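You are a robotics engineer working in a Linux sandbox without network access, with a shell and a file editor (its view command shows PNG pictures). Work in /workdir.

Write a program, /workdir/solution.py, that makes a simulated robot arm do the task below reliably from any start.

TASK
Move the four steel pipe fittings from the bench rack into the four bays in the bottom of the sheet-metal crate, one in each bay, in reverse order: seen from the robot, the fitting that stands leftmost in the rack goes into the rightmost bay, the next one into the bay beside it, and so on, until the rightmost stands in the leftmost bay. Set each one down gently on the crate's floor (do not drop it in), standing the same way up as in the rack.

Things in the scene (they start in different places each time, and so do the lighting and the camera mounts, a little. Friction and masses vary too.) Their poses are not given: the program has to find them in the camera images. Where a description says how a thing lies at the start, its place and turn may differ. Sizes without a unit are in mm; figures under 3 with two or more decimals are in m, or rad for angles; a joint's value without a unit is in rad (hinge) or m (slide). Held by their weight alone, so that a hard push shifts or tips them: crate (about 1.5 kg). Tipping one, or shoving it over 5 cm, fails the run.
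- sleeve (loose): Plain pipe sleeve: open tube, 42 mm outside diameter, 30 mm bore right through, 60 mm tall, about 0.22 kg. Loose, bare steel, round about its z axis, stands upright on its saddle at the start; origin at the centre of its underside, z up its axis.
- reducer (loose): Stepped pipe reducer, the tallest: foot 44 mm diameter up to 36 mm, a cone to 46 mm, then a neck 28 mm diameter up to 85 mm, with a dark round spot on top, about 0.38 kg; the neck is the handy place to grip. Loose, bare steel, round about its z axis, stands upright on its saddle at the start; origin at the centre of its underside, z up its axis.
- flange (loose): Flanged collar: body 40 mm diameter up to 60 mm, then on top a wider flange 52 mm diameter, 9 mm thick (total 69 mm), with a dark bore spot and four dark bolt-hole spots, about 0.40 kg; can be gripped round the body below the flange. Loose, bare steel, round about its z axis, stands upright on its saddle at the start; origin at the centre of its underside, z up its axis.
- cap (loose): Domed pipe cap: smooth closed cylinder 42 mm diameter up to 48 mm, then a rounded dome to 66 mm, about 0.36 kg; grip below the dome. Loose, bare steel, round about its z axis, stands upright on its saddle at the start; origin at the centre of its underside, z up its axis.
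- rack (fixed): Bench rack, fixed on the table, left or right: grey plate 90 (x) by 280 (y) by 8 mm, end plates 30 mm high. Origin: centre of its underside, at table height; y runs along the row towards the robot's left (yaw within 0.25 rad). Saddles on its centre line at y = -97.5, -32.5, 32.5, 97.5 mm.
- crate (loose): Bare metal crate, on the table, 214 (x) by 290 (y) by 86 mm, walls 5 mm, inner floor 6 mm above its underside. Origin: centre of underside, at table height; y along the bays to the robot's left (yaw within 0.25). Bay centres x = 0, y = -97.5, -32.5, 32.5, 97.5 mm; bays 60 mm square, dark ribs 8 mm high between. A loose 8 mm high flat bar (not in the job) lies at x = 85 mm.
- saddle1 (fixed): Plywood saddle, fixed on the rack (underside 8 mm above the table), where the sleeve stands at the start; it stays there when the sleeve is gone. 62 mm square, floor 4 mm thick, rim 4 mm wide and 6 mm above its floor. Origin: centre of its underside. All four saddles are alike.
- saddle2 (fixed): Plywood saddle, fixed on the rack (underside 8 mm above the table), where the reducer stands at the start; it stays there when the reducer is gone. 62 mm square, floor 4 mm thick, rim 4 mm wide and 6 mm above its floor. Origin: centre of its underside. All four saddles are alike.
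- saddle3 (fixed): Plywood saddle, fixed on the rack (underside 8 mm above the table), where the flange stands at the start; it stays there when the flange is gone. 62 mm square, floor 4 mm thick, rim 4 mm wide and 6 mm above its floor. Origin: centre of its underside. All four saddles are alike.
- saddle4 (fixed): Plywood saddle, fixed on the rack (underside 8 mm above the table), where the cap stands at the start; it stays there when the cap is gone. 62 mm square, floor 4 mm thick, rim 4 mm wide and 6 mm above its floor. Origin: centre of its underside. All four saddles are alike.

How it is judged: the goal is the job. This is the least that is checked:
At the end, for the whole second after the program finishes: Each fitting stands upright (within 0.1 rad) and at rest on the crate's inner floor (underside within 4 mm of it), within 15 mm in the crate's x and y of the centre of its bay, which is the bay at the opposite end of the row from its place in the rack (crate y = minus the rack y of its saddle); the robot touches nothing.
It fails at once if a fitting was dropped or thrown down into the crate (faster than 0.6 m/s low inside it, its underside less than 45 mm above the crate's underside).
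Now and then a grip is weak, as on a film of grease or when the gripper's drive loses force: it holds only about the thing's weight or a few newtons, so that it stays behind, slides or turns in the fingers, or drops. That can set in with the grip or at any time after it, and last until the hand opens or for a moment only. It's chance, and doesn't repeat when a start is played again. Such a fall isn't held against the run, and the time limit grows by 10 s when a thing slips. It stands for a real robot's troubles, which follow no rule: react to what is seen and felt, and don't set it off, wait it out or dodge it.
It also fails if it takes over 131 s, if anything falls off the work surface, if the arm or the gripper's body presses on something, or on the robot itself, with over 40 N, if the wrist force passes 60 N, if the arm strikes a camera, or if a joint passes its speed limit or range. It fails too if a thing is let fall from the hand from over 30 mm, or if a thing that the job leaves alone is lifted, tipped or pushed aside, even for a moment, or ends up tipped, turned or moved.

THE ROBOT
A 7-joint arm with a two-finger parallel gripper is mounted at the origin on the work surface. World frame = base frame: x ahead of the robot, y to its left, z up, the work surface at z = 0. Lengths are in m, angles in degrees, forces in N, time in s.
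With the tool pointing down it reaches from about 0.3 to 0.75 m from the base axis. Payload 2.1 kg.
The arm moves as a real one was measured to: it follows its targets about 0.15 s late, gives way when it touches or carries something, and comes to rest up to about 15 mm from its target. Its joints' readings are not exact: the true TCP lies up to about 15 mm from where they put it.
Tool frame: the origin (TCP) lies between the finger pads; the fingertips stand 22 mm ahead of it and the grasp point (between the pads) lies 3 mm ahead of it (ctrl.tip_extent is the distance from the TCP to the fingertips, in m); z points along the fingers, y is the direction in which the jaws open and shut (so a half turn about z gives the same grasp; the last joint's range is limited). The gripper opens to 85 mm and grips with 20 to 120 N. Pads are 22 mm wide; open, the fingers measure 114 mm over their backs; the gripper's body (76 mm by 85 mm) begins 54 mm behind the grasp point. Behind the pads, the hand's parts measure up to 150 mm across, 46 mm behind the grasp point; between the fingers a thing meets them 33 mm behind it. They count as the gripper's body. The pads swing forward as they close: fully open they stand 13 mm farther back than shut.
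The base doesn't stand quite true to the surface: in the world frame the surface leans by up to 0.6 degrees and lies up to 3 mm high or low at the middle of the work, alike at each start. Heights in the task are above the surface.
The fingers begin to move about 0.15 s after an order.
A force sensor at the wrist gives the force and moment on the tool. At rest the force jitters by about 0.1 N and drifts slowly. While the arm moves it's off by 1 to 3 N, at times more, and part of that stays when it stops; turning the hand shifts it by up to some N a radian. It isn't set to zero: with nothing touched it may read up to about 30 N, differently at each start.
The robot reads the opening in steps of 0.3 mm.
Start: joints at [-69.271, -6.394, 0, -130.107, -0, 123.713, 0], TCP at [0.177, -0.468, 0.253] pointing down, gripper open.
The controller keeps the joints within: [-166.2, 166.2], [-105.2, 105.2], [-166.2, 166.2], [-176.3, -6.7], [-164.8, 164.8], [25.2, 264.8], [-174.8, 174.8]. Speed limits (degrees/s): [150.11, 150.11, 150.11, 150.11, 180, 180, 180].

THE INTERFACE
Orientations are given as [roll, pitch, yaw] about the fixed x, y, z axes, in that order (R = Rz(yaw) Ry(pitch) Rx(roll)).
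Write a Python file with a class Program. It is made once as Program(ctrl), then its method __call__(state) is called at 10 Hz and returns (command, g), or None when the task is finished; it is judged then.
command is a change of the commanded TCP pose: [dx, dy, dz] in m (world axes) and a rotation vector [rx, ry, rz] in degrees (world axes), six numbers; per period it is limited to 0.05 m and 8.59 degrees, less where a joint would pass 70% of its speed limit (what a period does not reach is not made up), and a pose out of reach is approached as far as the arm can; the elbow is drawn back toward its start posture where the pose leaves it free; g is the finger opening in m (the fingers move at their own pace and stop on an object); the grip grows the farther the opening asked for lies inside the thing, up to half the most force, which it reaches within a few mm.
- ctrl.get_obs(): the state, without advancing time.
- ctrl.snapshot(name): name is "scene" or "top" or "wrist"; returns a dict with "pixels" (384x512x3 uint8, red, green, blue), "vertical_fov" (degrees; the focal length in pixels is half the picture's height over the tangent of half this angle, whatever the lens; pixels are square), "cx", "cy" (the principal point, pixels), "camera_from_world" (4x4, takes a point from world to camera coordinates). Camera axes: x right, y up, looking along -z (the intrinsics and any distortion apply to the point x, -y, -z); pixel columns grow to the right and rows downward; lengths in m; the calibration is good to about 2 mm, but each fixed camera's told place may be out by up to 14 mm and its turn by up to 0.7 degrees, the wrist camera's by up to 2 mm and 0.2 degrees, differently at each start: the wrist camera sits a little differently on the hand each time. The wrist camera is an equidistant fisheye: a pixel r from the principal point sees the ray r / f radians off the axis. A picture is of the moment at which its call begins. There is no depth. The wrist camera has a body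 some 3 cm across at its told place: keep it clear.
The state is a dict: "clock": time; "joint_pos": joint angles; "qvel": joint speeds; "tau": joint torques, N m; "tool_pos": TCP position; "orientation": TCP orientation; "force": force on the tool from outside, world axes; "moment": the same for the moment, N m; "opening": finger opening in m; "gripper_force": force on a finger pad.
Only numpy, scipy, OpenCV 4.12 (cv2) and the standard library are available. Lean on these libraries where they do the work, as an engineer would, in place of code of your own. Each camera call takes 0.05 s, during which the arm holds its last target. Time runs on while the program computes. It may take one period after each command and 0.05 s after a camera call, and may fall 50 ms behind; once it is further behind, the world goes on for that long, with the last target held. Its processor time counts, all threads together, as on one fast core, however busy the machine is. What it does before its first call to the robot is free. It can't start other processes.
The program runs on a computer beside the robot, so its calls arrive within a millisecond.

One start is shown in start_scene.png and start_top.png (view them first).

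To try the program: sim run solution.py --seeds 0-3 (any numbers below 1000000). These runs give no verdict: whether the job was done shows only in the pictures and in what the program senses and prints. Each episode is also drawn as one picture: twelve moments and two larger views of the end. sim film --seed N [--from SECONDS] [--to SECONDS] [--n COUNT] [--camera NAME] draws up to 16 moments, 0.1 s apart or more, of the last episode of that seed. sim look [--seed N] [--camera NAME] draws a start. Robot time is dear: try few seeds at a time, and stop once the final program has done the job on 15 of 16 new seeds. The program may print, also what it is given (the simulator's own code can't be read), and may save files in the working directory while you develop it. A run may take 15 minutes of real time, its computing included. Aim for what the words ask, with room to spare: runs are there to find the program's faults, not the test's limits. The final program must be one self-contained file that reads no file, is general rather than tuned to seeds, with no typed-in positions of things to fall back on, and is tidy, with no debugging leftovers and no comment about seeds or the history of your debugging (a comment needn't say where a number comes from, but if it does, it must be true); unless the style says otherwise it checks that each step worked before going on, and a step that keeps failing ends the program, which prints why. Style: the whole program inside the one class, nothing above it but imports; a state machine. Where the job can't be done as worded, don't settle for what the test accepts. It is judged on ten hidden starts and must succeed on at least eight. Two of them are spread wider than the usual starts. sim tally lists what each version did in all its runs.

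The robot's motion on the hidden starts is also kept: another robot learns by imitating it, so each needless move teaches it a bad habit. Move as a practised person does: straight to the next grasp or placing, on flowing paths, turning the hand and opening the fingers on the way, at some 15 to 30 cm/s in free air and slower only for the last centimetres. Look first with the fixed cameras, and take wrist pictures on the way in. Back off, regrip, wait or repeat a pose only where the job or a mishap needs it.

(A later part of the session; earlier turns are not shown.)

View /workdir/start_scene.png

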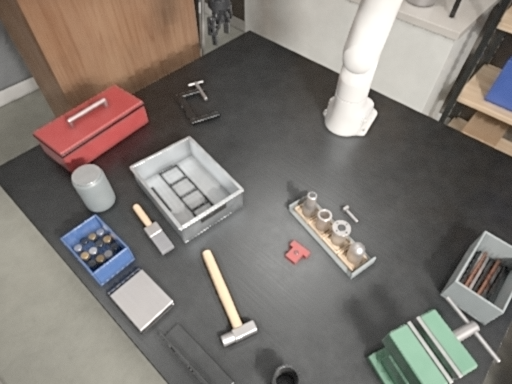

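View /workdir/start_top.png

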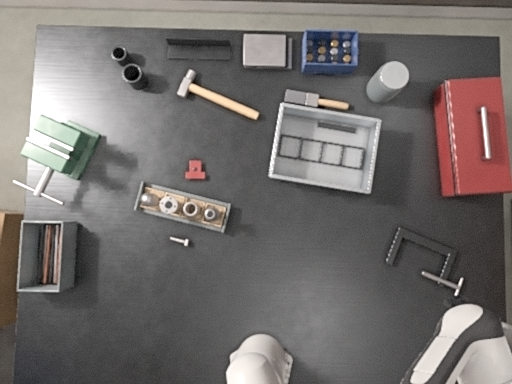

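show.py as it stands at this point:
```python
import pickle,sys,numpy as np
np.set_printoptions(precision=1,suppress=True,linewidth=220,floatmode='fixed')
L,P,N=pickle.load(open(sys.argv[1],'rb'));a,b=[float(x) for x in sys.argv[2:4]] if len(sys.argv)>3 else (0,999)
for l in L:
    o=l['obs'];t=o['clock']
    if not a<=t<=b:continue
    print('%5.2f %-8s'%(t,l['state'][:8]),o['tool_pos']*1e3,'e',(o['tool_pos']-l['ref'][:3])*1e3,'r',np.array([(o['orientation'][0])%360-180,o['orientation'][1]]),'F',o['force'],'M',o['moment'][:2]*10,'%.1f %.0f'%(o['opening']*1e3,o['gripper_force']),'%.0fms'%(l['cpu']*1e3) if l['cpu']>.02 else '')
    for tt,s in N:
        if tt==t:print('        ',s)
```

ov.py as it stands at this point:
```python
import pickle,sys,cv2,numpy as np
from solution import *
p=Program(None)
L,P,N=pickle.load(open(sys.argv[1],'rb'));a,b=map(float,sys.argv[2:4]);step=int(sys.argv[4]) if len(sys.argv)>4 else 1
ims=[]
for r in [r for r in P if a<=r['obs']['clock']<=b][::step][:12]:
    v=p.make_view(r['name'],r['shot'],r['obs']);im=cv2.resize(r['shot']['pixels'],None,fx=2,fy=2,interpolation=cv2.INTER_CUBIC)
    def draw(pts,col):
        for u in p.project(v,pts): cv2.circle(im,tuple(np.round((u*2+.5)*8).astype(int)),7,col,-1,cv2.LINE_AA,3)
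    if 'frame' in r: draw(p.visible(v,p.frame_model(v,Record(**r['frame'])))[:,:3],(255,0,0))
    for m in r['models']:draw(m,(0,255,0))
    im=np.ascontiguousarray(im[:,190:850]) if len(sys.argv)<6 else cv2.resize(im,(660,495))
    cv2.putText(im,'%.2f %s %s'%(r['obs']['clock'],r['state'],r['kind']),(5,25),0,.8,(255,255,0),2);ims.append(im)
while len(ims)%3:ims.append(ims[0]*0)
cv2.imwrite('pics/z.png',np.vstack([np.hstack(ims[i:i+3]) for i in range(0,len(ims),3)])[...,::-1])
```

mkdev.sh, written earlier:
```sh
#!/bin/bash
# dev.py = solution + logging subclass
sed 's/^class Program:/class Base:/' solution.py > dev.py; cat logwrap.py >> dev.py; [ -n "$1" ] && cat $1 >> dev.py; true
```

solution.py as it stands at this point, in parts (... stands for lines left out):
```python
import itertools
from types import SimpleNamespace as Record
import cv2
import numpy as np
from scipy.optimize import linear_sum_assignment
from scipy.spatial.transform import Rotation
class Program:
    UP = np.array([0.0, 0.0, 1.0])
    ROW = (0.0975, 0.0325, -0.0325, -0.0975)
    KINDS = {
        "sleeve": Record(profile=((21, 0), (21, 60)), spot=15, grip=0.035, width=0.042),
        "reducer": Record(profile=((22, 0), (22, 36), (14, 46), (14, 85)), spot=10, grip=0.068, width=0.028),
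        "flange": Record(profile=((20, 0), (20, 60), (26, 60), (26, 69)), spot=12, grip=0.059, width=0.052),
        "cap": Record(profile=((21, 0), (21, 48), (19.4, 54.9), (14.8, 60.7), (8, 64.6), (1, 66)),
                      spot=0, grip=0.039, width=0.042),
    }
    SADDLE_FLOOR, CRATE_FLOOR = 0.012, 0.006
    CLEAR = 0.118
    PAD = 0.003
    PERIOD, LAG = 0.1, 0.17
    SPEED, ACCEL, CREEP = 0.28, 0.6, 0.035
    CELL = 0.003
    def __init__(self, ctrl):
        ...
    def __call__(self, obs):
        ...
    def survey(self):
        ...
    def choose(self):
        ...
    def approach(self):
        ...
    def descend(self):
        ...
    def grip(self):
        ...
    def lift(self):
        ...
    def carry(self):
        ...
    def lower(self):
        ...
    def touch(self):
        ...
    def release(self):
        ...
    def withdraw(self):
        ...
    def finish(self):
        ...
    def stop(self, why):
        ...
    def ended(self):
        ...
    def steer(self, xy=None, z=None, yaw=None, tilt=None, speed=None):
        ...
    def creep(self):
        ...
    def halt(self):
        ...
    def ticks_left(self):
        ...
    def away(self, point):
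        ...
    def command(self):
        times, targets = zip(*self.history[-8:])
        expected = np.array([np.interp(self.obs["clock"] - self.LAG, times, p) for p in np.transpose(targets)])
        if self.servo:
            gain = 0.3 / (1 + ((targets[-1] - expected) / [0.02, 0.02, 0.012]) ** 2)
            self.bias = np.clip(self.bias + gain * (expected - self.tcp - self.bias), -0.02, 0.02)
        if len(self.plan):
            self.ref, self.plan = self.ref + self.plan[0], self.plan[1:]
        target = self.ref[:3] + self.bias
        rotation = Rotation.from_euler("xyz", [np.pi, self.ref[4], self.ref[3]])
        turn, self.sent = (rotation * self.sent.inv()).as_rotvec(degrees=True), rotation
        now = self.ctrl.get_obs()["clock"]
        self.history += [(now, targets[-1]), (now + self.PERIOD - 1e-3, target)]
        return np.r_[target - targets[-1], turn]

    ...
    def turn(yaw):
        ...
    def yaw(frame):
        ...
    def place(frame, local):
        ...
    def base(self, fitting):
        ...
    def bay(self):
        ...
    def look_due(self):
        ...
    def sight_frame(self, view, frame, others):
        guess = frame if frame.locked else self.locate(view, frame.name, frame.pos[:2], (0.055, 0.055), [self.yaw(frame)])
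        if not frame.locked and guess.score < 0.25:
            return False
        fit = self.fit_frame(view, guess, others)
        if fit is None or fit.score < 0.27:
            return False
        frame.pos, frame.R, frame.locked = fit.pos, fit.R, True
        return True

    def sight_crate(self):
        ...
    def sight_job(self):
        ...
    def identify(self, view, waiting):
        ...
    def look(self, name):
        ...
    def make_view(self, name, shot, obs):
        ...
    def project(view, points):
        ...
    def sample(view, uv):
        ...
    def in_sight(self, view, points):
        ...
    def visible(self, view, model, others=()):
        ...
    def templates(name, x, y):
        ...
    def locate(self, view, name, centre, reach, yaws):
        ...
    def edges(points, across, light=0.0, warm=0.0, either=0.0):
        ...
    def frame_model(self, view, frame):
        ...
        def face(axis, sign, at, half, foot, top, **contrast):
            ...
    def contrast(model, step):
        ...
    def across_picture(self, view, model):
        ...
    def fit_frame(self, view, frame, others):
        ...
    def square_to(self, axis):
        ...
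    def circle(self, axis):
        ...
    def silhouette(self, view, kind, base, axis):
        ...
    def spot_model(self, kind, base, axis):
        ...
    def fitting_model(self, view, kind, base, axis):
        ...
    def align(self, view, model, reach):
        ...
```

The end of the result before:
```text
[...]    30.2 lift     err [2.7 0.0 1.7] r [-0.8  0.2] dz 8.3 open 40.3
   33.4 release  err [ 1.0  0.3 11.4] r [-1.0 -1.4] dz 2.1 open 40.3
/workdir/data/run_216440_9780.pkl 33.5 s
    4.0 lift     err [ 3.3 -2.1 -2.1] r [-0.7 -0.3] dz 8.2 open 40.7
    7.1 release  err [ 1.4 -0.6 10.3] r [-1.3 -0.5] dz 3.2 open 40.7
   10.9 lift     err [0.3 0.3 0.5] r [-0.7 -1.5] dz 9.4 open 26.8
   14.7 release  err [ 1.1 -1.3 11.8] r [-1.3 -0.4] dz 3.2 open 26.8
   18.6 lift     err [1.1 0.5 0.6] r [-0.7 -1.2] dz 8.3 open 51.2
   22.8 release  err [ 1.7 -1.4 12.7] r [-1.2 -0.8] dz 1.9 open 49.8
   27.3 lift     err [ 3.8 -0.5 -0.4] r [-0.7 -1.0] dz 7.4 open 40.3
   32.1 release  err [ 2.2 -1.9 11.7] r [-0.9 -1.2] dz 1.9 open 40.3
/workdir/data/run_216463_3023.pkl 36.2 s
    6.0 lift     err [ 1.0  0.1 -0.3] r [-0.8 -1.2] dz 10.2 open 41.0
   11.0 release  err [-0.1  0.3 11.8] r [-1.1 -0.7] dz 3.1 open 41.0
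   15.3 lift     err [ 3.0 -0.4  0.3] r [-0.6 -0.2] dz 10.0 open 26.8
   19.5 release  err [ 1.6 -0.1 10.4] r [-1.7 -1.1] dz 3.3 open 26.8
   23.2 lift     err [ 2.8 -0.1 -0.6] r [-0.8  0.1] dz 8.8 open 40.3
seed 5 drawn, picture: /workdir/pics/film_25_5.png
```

```bash
cd /workdir; python3 show.py data/run_216463_3023.pkl 22.5 28.5 | cut -c1-170; python3 ov.py data/run_216463_3023.pkl 22 28 1 full
```

View /workdir/pics/z.png

```text
22.56 descend  [550.9 126.8  74.9] e [-4.2 -3.5 17.5] r [-1.3  0.3] F [ 2.2 -7.2 -0.9] M [-4.2 -1.6] 74.9 0 
22.66 descend  [551.6 128.0  63.9] e [-3.4 -2.3  6.6] r [-1.4  0.3] F [ 1.5 -5.6 -1.5] M [-4.0 -1.3] 74.9 0 
22.76 grip     [553.2 129.1  56.9] e [-1.8 -1.2 -0.5] r [-1.4  0.3] F [ 2.0 -5.9 -1.6] M [-4.0 -1.5] 74.9 0 
22.86 grip     [555.4 129.8  55.2] e [ 0.4 -0.5 -2.1] r [-1.3  0.3] F [ 1.6 -5.6 -1.9] M [-4.1 -1.5] 74.9 0 
22.96 grip     [557.8 130.2  56.7] e [ 2.8 -0.1 -0.6] r [-1.0  0.2] F [ 1.4 -5.3 -1.2] M [-4.1 -1.5] 69.2 0 
23.06 grip     [558.9 130.3  57.4] e [ 3.9 -0.0  0.1] r [-0.9  0.2] F [ 1.8 -5.8 -1.3] M [-4.1 -1.4] 54.9 0 
23.16 lift     [559.1 130.5  57.7] e [ 4.1  0.2 -2.3] r [-0.8  0.1] F [-6.1 -7.6  6.8] M [-9.5 17.6] 40.3 60 
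23.26 lift     [559.4 130.2  57.9] e [  4.3  -0.1 -10.2] r [-0.8  0.1] F [-0.1 -6.4  1.8] M [-5.8 -0.7] 40.3 64 
23.36 lift     [559.4 130.2  57.9] e [  4.4  -0.1 -23.7] r [-0.8 -0.0] F [ 1.3 -5.8 -1.6] M [-3.7 -1.1] 40.3 63 
23.46 lift     [559.6 130.3  58.4] e [  4.6   0.0 -42.2] r [-0.7 -0.1] F [ 1.3 -5.6 -5.8] M [-4.0 -1.1] 40.3 63 
23.56 lift     [561.8 130.7  63.1] e [  6.8   0.4 -57.2] r [-0.2  0.0] F [ 0.1 -5.8 -7.2] M [-4.2 -0.5] 40.3 62 
23.66 carry    [565.3 131.1  76.5] e [ 11.0   3.6 -62.7] r [0.5 0.0] F [ 0.3 -5.4 -8.6] M [-3.9 -1.3] 40.3 62 25ms
23.81 carry    [566.4 130.5 108.8] e [ 14.2  11.4 -43.9] r [ 0.9 -0.2] F [ 1.6 -6.0 -5.9] M [-4.0 -1.0] 40.3 63 
23.91 carry    [564.5 129.2 127.4] e [ 15.8  24.1 -33.5] r [ 0.8 -0.4] F [ 1.1 -4.3 -4.7] M [-2.8 -0.8] 40.3 63 
24.01 carry    [561.8 124.1 142.5] e [ 18.1  38.6 -21.0] r [ 0.7 -0.7] F [ 0.9 -5.0 -3.7] M [-2.0 -1.3] 40.3 63 
24.11 carry    [557.6 112.9 153.3] e [ 20.2  52.6 -10.2] r [ 0.6 -1.0] F [ 2.1 -5.7 -3.8] M [-1.9 -1.3] 40.3 63 25ms
24.26 carry    [548.5  86.3 159.4] e [17.6 52.1 -4.1] r [ 0.3 -1.3] F [ 1.4 -5.5 -4.4] M [-4.0 -1.5] 40.3 63 
24.36 carry    [541.5  68.1 158.8] e [17.2 60.0 -4.7] r [-0.1 -1.5] F [ 1.0 -4.1 -5.4] M [-1.5 -1.5] 40.3 62 
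24.46 carry    [533.8  44.1 157.5] e [16.1 62.1 -6.0] r [-0.7 -1.7] F [ 2.3 -3.6 -6.3] M [-2.0 -1.6] 40.3 62 
24.56 carry    [526.3  15.5 157.9] e [15.2 59.6 -5.6] r [-1.0 -1.8] F [ 2.0 -5.4 -6.1] M [-3.3 -1.7] 40.3 62 28ms
24.71 carry    [516.0 -23.7 161.2] e [11.5 46.6 -2.3] r [-1.2 -1.8] F [ 1.6 -7.6 -5.4] M [-6.3 -1.3] 40.3 62 
24.81 carry    [510.5 -39.6 163.1] e [12.3 55.8 -0.4] r [-1.2 -1.7] F [ 2.0 -5.3 -4.9] M [-2.1 -2.0] 40.3 62 60ms
         fit crate [ 480.7 -171.8   -0.2] [  0.   -0.  -12.3] 0.04
24.96 carry    [501.5 -69.1 164.1] e [ 8.2 45.9  0.6] r [-1.4 -1.7] F [ 2.0 -6.0 -4.2] M [-4.5 -1.5] 40.3 62 
25.06 carry    [496.5 -87.7 164.2] e [ 6.7 41.3  0.7] r [-1.5 -1.7] F [ 1.6 -4.3 -5.7] M [-2.9 -1.8] 40.3 62 55ms
         fit crate [ 483.7 -174.4    0.8] [  0.   -0.1 -11.9] 0.08
25.21 carry    [ 489.6 -115.8  163.9] e [ 1.9 21.6  0.4] r [-1.6 -1.6] F [ 1.8 -8.5 -4.9] M [-6.2 -1.4] 40.3 63 
25.31 carry    [ 487.0 -126.3  163.9] e [ 0.0 13.9  0.4] r [-1.6 -1.6] F [ 1.8 -6.5 -5.4] M [-4.4 -1.4] 40.3 63 59ms
         fit crate [ 483.9 -166.6    1.3] [ -0.1  -0.1 -12.2] 0.19
25.46 carry    [ 484.6 -135.2  164.0] e [-2.4  5.0  0.4] r [-1.6 -1.5] F [ 1.7 -6.3 -5.3] M [-4.7 -1.6] 40.3 62 
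25.56 carry    [ 484.1 -136.9  164.0] e [-2.9  3.3  0.4] r [-1.6 -1.5] F [ 1.7 -5.9 -5.0] M [-4.2 -1.7] 40.3 62 61ms
         fit crate [ 483.  -168.8    1.4] [ -0.1  -0.1 -12.3] 0.22
25.71 carry    [ 484.1 -136.9  164.0] e [-2.9  3.3  0.4] r [-1.6 -1.5] F [ 1.8 -5.5 -4.9] M [-3.4 -2.0] 40.3 62 
25.81 carry    [ 484.1 -137.0  164.0] e [-2.9  3.2  0.4] r [-1.6 -1.5] F [ 1.6 -5.7 -5.0] M [-3.7 -1.9] 40.3 62 71ms
         fit crate [ 482.5 -171.     1.4] [ -0.1  -0.  -12.4] 0.21
25.96 carry    [ 484.0 -137.6  164.0] e [-2.9  2.6  0.5] r [-1.6 -1.4] F [ 1.8 -5.8 -5.1] M [-3.6 -2.0] 40.3 62 
26.06 carry    [ 484.0 -138.2  164.0] e [-3.0  2.0  0.5] r [-1.6 -1.4] F [ 1.5 -5.8 -4.8] M [-3.8 -1.9] 40.3 62 62ms
         fit crate [ 482.1 -173.     1.4] [ -0.2  -0.  -12.3] 0.20
26.21 carry    [ 484.2 -138.7  164.1] e [-2.8  1.5  0.6] r [-1.5 -1.4] F [ 1.6 -5.7 -4.8] M [-3.8 -1.9] 40.3 62 
26.31 carry    [ 484.3 -138.8  164.1] e [-2.7  1.4  0.6] r [-1.5 -1.4] F [ 1.7 -5.7 -5.2] M [-3.7 -1.8] 40.3 62 59ms
         fit crate [ 481.9 -173.2    1.4] [ -0.1  -0.1 -12.4] 0.20
26.46 carry    [ 484.5 -138.9  164.2] e [-2.4  1.3  0.7] r [-1.4 -1.4] F [ 1.9 -5.5 -5.2] M [-3.6 -1.8] 40.3 62 
26.56 carry    [ 484.6 -139.0  164.2] e [-2.3  1.2  0.7] r [-1.4 -1.4] F [ 1.8 -5.6 -5.1] M [-3.6 -1.8] 40.3 62 67ms
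         fit crate [ 481.5 -176.     1.6] [ -0.2  -0.  -12.2] 0.21
26.71 carry    [ 484.9 -139.2  164.5] e [-2.1  1.0  1.0] r [-1.4 -1.4] F [ 1.6 -5.7 -5.0] M [-3.7 -1.9] 40.3 62 
26.81 carry    [ 485.1 -139.4  164.6] e [-1.9  0.8  1.1] r [-1.3 -1.4] F [ 1.4 -5.6 -5.1] M [-3.7 -1.7] 40.3 62 68ms
         fit crate [ 481.7 -174.3    1.5] [ -0.2  -0.  -12.3] 0.22
26.96 carry    [ 485.3 -139.5  164.8] e [-1.7  0.7  1.3] r [-1.3 -1.3] F [ 1.7 -5.5 -5.0] M [-3.7 -1.7] 40.3 62 
27.06 carry    [ 485.4 -139.5  164.9] e [-1.6  0.7  1.4] r [-1.3 -1.3] F [ 1.7 -5.6 -5.2] M [-3.7 -1.7] 40.3 62 60ms
         fit crate [ 481.6 -174.8    1.4] [ -0.1  -0.  -12.4] 0.22
27.21 carry    [ 485.5 -139.6  164.9] e [-1.5  0.6  1.4] r [-1.3 -1.3] F [ 1.7 -5.4 -5.0] M [-3.7 -1.7] 40.3 62 
27.31 carry    [ 485.6 -139.6  164.9] e [-1.4  0.6  1.4] r [-1.3 -1.3] F [ 1.7 -5.6 -5.1] M [-3.6 -1.6] 40.3 62 70ms
         fit crate [ 481.7 -174.3    1.5] [ -0.2  -0.  -12.3] 0.22
27.46 carry    [ 485.9 -139.8  164.6] e [-1.0  0.4  1.0] r [-1.2 -1.3] F [ 1.8 -5.7 -5.1] M [-3.5 -1.5] 40.3 62 
27.56 carry    [ 486.2 -139.9  164.3] e [-0.8  0.3  0.8] r [-1.3 -1.3] F [ 1.6 -5.7 -4.9] M [-3.8 -1.6] 40.3 62 64ms
         fit crate [ 481.7 -174.3    1.5] [ -0.2  -0.  -12.3] 0.22
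27.71 carry    [ 486.5 -140.0  163.9] e [-0.5  0.2  0.4] r [-1.3 -1.3] F [ 1.5 -5.8 -5.1] M [-3.7 -1.5] 40.3 62 
27.81 carry    [ 486.7 -140.0  163.8] e [-0.3  0.2  0.2] r [-1.3 -1.3] F [ 1.6 -5.8 -5.3] M [-3.7 -1.6] 40.3 62 69ms
         fit crate [ 481.2 -176.4    1.7] [ -0.3  -0.1 -12.5] 0.22
27.96 carry    [ 486.8 -140.1  163.7] e [-0.1  0.1  0.2] r [-1.3 -1.3] F [ 1.6 -5.8 -5.1] M [-3.8 -1.7] 40.3 62 
28.06 carry    [ 486.9 -140.1  163.7] e [-0.1  0.1  0.2] r [-1.3 -1.3] F [ 1.4 -5.7 -5.0] M [-3.8 -1.5] 40.3 62 58ms
         fit crate [ 481.7 -174.5    1.5] [ -0.2  -0.1 -12.4] 0.22
28.21 carry    [ 486.9 -140.1  163.7] e [-0.1  0.1  0.1] r [-1.3 -1.3] F [ 1.5 -5.7 -5.1] M [-3.8 -1.5] 40.3 62 
28.31 carry    [ 486.9 -140.1  163.6] e [-0.1  0.1  0.1] r [-1.3 -1.3] F [ 1.7 -5.8 -5.2] M [-3.7 -1.6] 40.3 62 40ms
         fit crate [ 481.2 -176.     1.6] [ -0.3  -0.  -12.5] 0.22
28.46 carry    [ 486.9 -140.1  163.6] e [-0.0  0.1  0.1] r [-1.3 -1.3] F [ 1.6 -5.8 -5.2] M [-3.7 -1.6] 40.3 62
```

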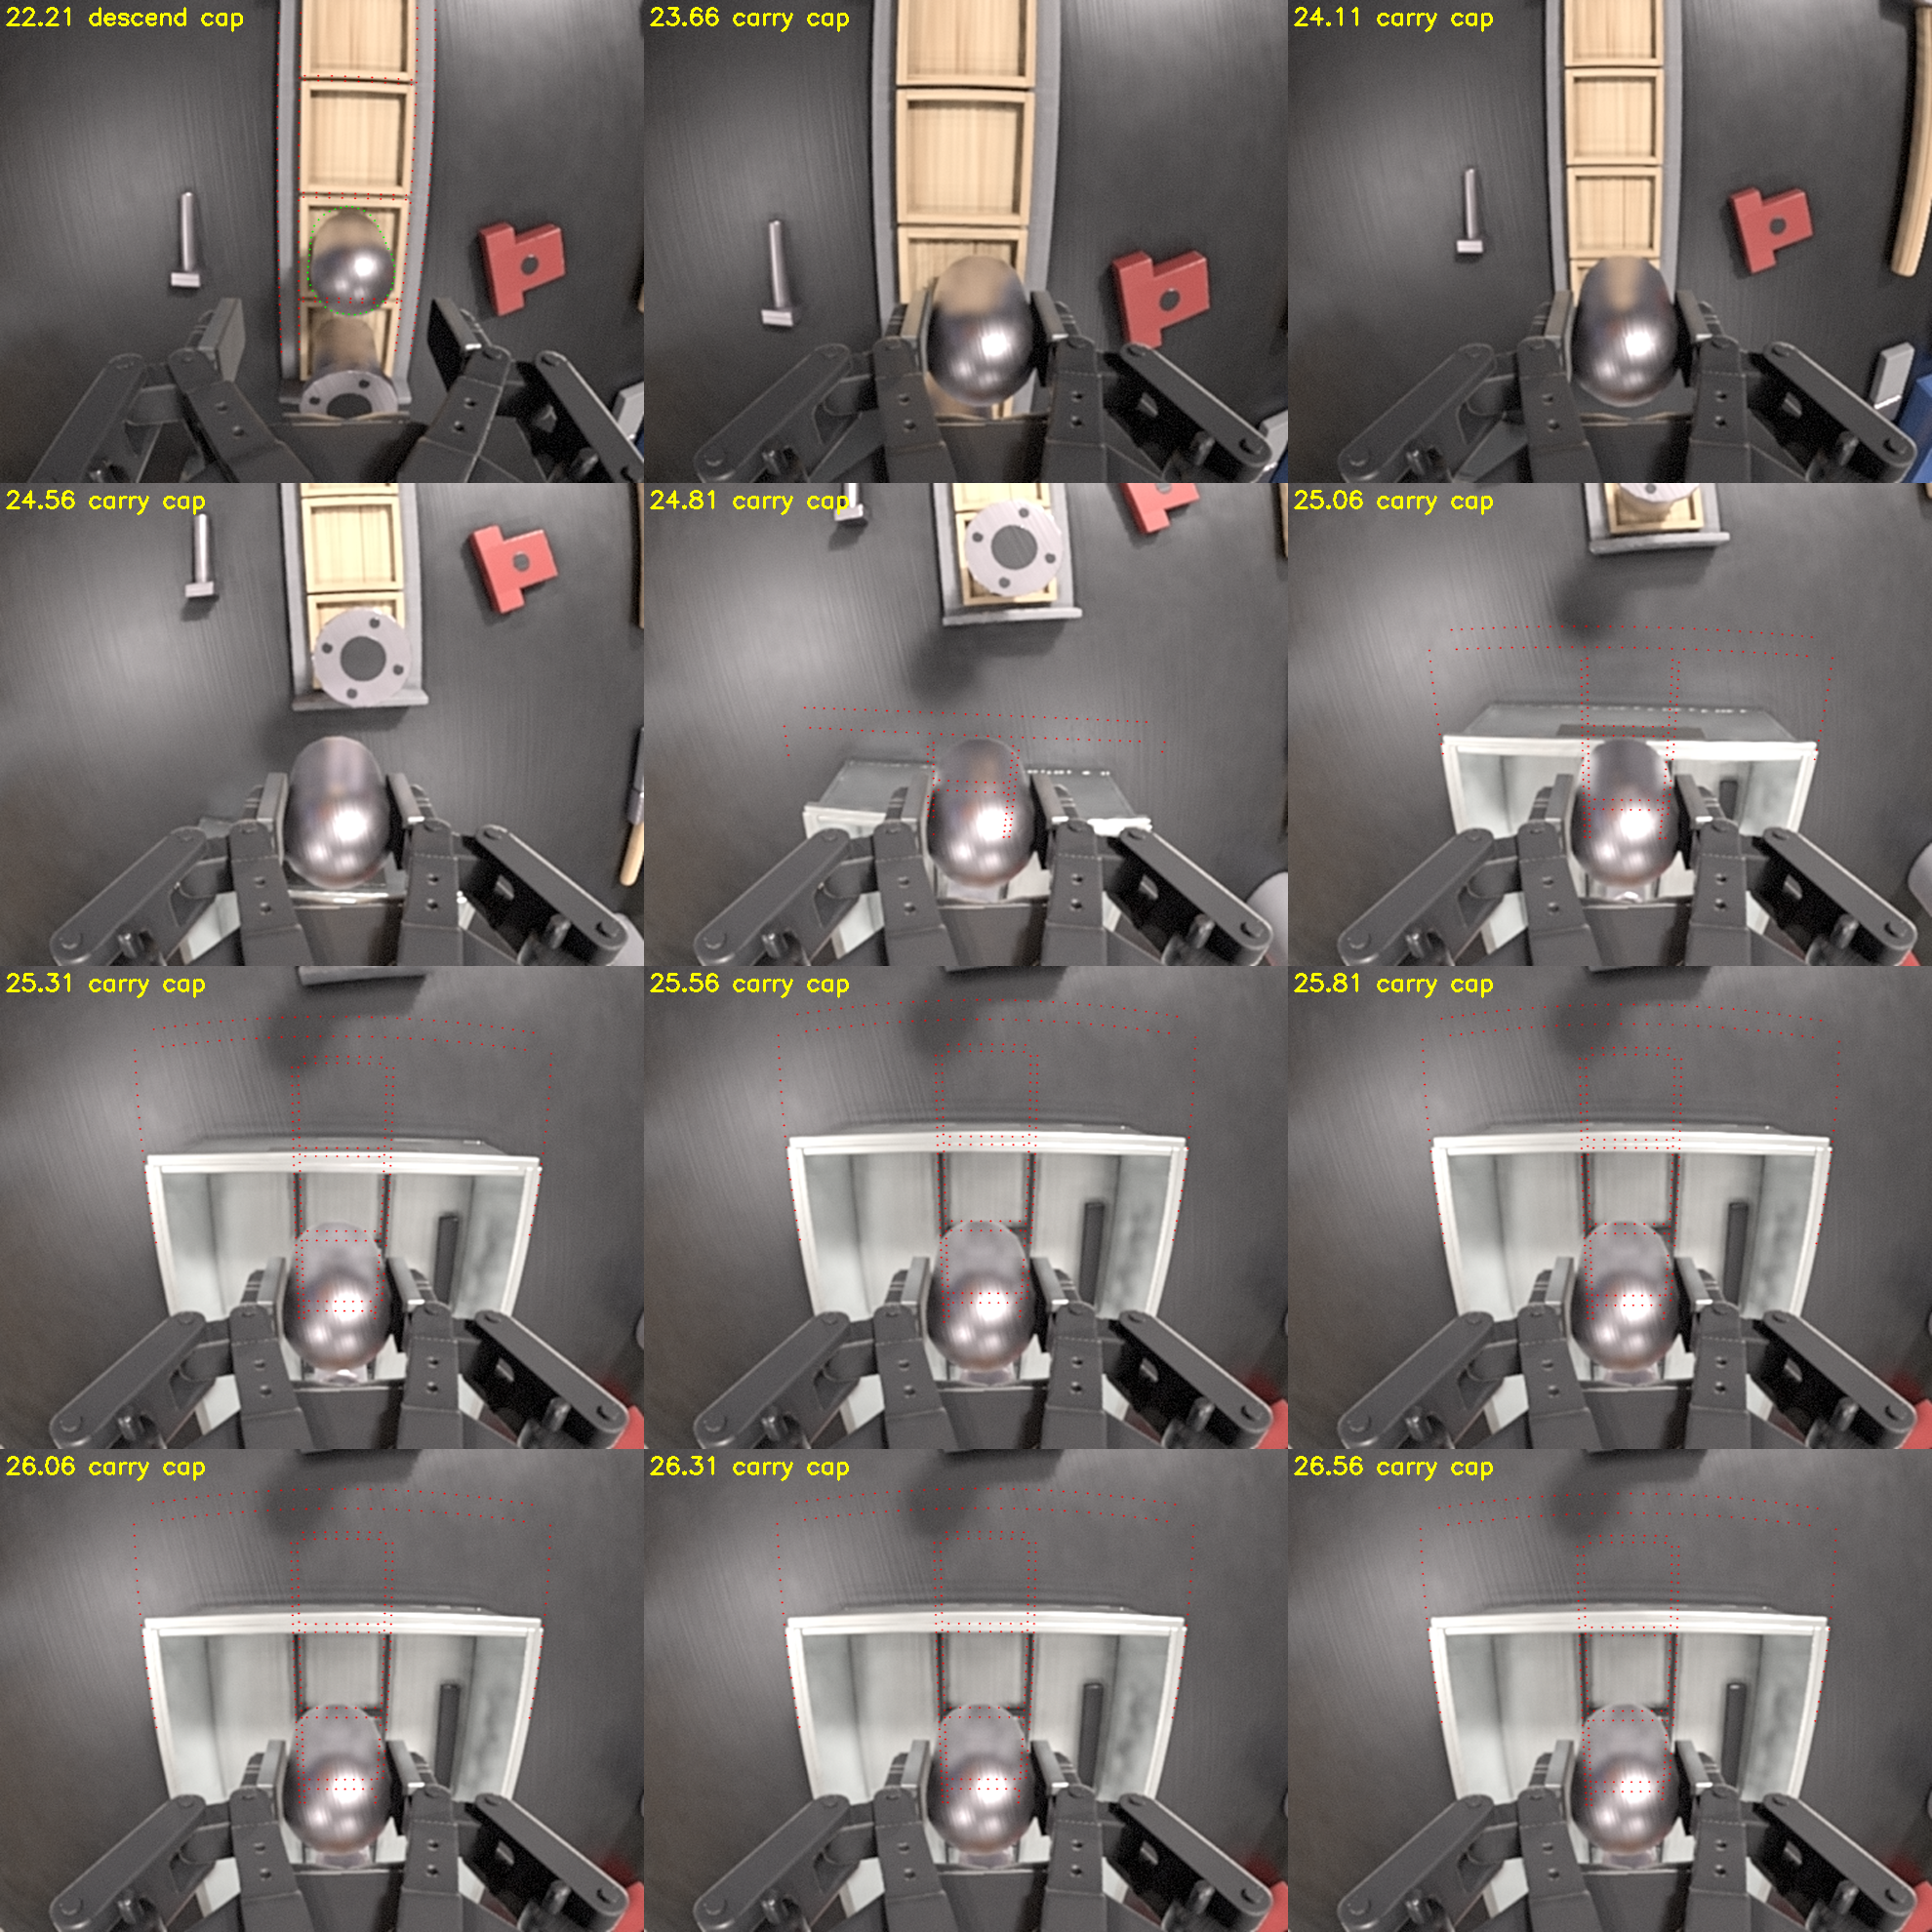

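```bash
cd /workdir; python3 show.py data/run_216463_3023.pkl 0 22 | grep -B1 crate | cut -c1-100 | grep -v '^--'; python3 ov.py data/run_216463_3023.pkl 8 19 1 full
```

View /workdir/pics/z.png

```text
         locate rack [554. 162.   0.] 0.85
         locate crate [ 461. -225.    0.] 1.00
 8.96 carry    [ 447.9 -233.0  165.8] e [ 4.0 58.2  4.6] r [-1.0 -1.1] F [ 1.6 -4.2 -2.1] M [-2.8 -1
         locate crate [ 479. -174.    0.] 0.43
         fit crate [ 478.6 -172.4    0.4] [ -0.6   0.2 -12.6] 0.57
 9.21 carry    [ 441.5 -278.8  164.4] e [-3.1 18.3  3.2] r [-0.6 -1.1] F [ 0.7 -6.3 -3.2] M [-4.5 -0
         fit crate [ 477.1 -172.3    0. ] [ -0.7   0.3 -12.5] 0.60
 9.46 lower    [ 444.5 -295.3  159.7] e [ -8.1 -19.2  10.0] r [-0.7 -1.2] F [ 1.2 -6.7 -3.2] M [-5.5
         fit crate [ 476.6 -172.4   -0.1] [ -0.7   0.2 -12.4] 0.59
 9.71 lower    [ 454.9 -276.8  154.8] e [-1.2 -9.4 36.6] r [-1.1 -0.8] F [ 2.8 -5.9 -1.6] M [-4.1 -1
         fit crate [ 477.1 -172.6   -0.1] [ -0.7   0.1 -12.4] 0.59
 9.96 lower    [ 457.0 -264.4  128.0] e [ 0.4  2.7 44.1] r [-1.6 -0.6] F [ 1.2 -5.0 -2.5] M [-3.7 -1
         fit crate [ 477.8 -171.6   -0.1] [ -0.7   0.1 -12.4] 0.56
17.41 carry    [498.2 -77.2 193.6] e [10.8 57.6  0.2] r [-2.0 -1.6] F [ 1.8 -4.0 -4.4] M [-2.7 -2.4]
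         fit crate [ 482.2 -173.    -2.1] [  0.1  -0.1 -11.8] 0.06
17.66 carry    [ 487.6 -124.3  193.7] e [10.7 54.4  0.3] r [-2.0 -1.4] F [ 1.2 -5.4 -5.7] M [-2.6 -2
         fit crate [ 482.8 -172.1    1.8] [ -0.3  -0.1 -12.2] 0.18
17.91 lower    [ 474.3 -171.5  194.1] e [ 1.5 30.1  3.6] r [-1.8 -1.3] F [ 1.8 -6.7 -5.3] M [-4.4 -2
         fit crate [ 480.6 -173.8    1.3] [ -0.4  -0.  -12.5] 0.35
18.16 lower    [ 467.5 -193.9  194.4] e [-5.6 11.4 26.7] r [-1.5 -1.2] F [ 1.1 -6.1 -4.1] M [-4.2 -1
         fit crate [ 479.8 -173.4    1.3] [ -0.4   0.  -12.6] 0.44
18.41 lower    [ 469.5 -200.1  180.0] e [-3.2  5.0 46.6] r [-1.4 -1.1] F [ 1.7 -5.9 -3.1] M [-4.2 -1
         fit crate [ 479.6 -173.1    1. ] [ -0.4   0.1 -12.6] 0.45
18.66 lower    [ 472.3 -201.8  142.3] e [-0.5  2.5 40.5] r [-1.8 -1.2] F [ 2.0 -6.2 -5.7] M [-4.1 -2
         fit crate [ 480.  -172.     0.8] [ -0.5   0.1 -12.4] 0.47
```

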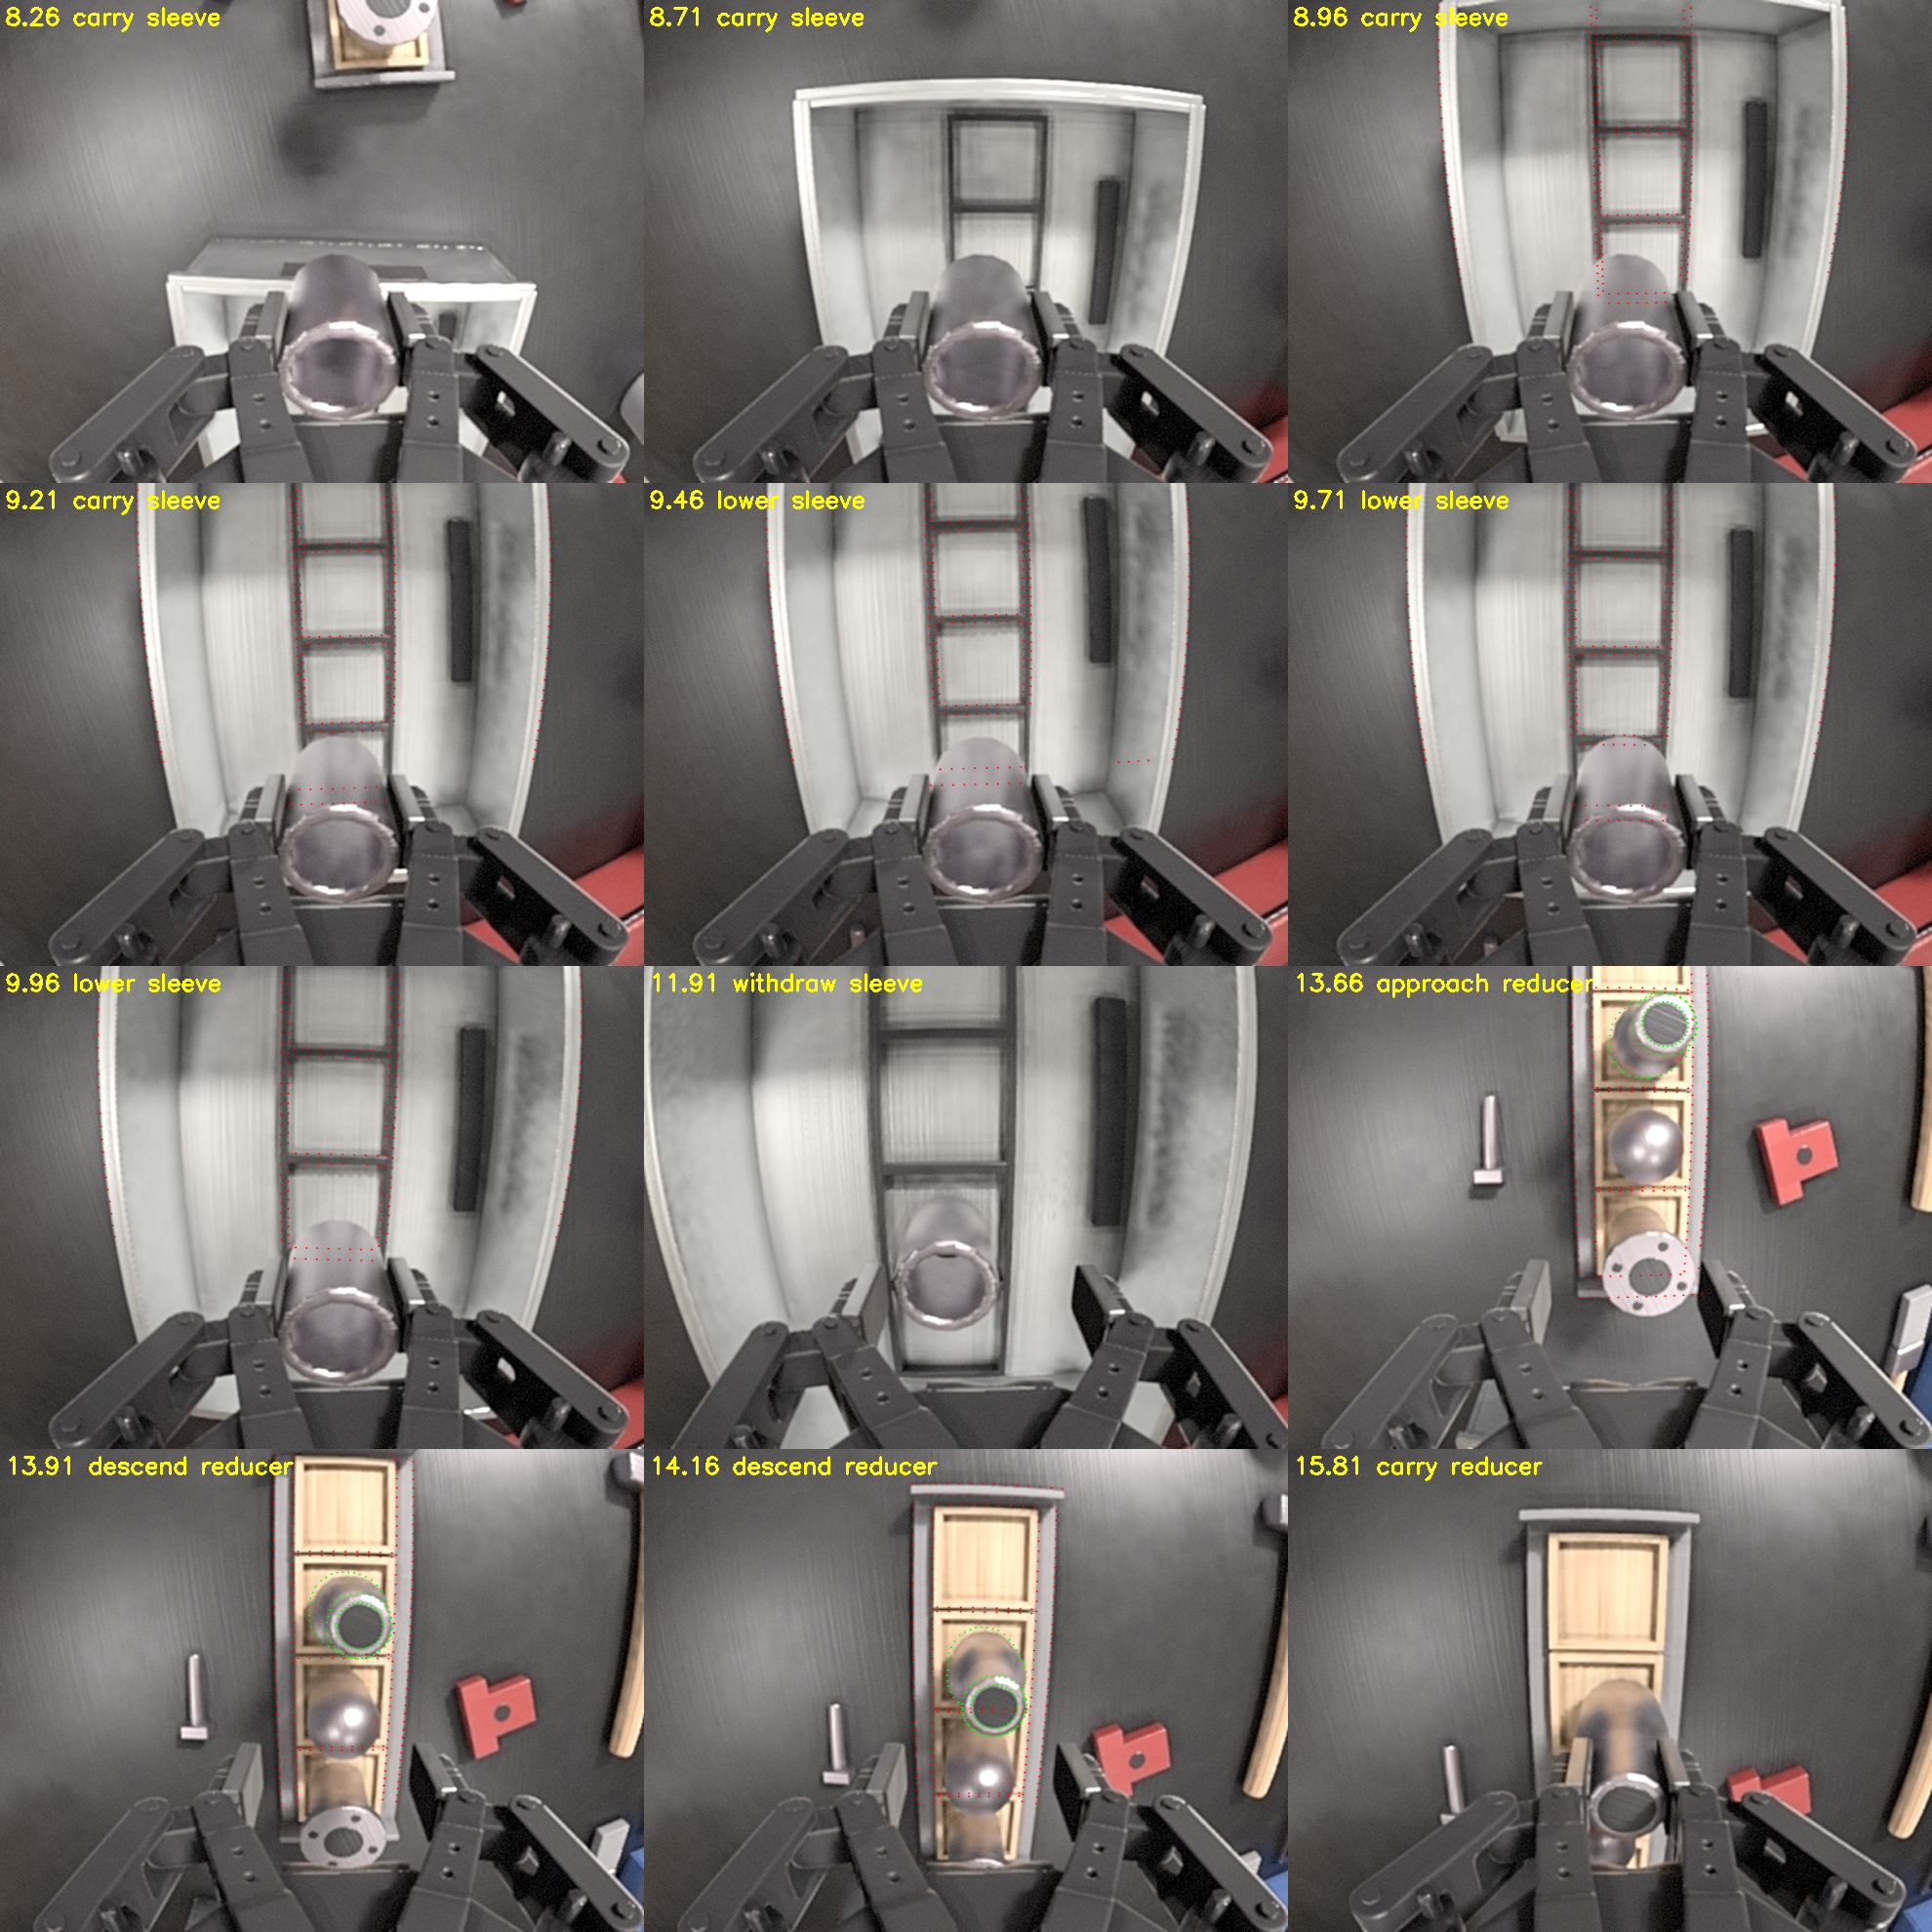

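```bash
cd /workdir; python3 - <<'E'
s=open('solution.py').read()
s=s.replace("""frame.pos[:2], (0.055, 0.055), [self.yaw(frame)])""","""frame.pos[:2], (0.055, 0.055) if frame is self.rack else (0.04, 0.028), [self.yaw(frame)])""")
s=s.replace("""        frame.pos, frame.R, frame.locked = fit.pos, fit.R, True
""","""        if frame is self.rack and not frame.locked:
            self.crate.pos = self.crate.pos + fit.pos - frame.pos
        frame.pos, frame.R, frame.locked = fit.pos, fit.R, True
""")
s=s.replace("""            self.bias = np.clip(self.bias + gain * (expected - self.tcp - self.bias), -0.02, 0.02)""","""            share = 0.5 if np.linalg.norm(targets[-1] - expected) > 0.004 else 1.0
            self.bias = np.clip(self.bias + gain * (share * (expected - self.tcp) - self.bias), -0.02, 0.02)""")
open('solution.py','w').write(s)
E
cat > ex2.py <<'E'

class Program(Program):
    def carry(s):
        i=s.fittings.index(s.job)
        if s.ticks==0: s.d0=s.away(s.bay())
        frac=[.5,.2,.62,.08][i]
        if s.away(s.bay())<frac*s.d0+.04 and s.ticks>5: s.opening=.06; s.ticksd=0; s.note('DROP'); return s.lost
        return super().carry()
    def lost(s):
        if s.ticks==0: s.drop=s.tcp+(s.ref[:3]-s.tcp)*.8; print('drop',s.job.kind,s.obs['clock'],s.drop)
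        if s.ticks==2: s.halt(); s.opening=.085; s.steer(xy=s.drop,z=.18)
        if s.ticks in (14,24): s.look('wrist')
        if s.ticks==24: s.steer(xy=(.2,-.35),z=.25)
        if s.ticks>26 and not len(s.plan):
            for n in('top','scene'): s.look(n)
            s.job.done=True; s.job.local=s.job.local+(0,0,-5); s.save() if s.fittings.index(s.job)==0 else 0
            return s.choose
    def survey(s):
        s.look('scene'); return super().survey()
E
./mkdev.sh ex2.py; sim run dev.py --seeds 6-7
```

```text
seed 6: ran (43.46 s, 0.06 s of it while the program computed)
  peaks (forces smoothed over 0.04 s; joint_speed as a share of its limit): {'wrist_N': 8.69, 'joint_speed': 0.32}
  printed:
    drop flange 5.0083 [ 0.6 -0.   0.2]
    log /workdir/data/run_216768_5828.pkl
    drop cap 15.1083 [0.6 0.1 0.2]
    drop reducer 24.8583 [ 0.6 -0.1  0.2]
    drop sleeve 35.9083 [0.6 0.2 0.2]
    log /workdir/data/run_216859_5828.pkl
seed 7: ran (7.75 s)
  peaks (forces smoothed over 0.04 s; joint_speed as a share of its limit): {'wrist_N': 1.84, 'joint_speed': 0.44}
  printed:
    Stopped: no grip
    log /workdir/data/run_216759_4662.pkl
seed 6 drawn, picture: /workdir/pics/film_27_6.png
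seed 7 drawn, picture: /workdir/pics/film_27_7.png
2 run
```

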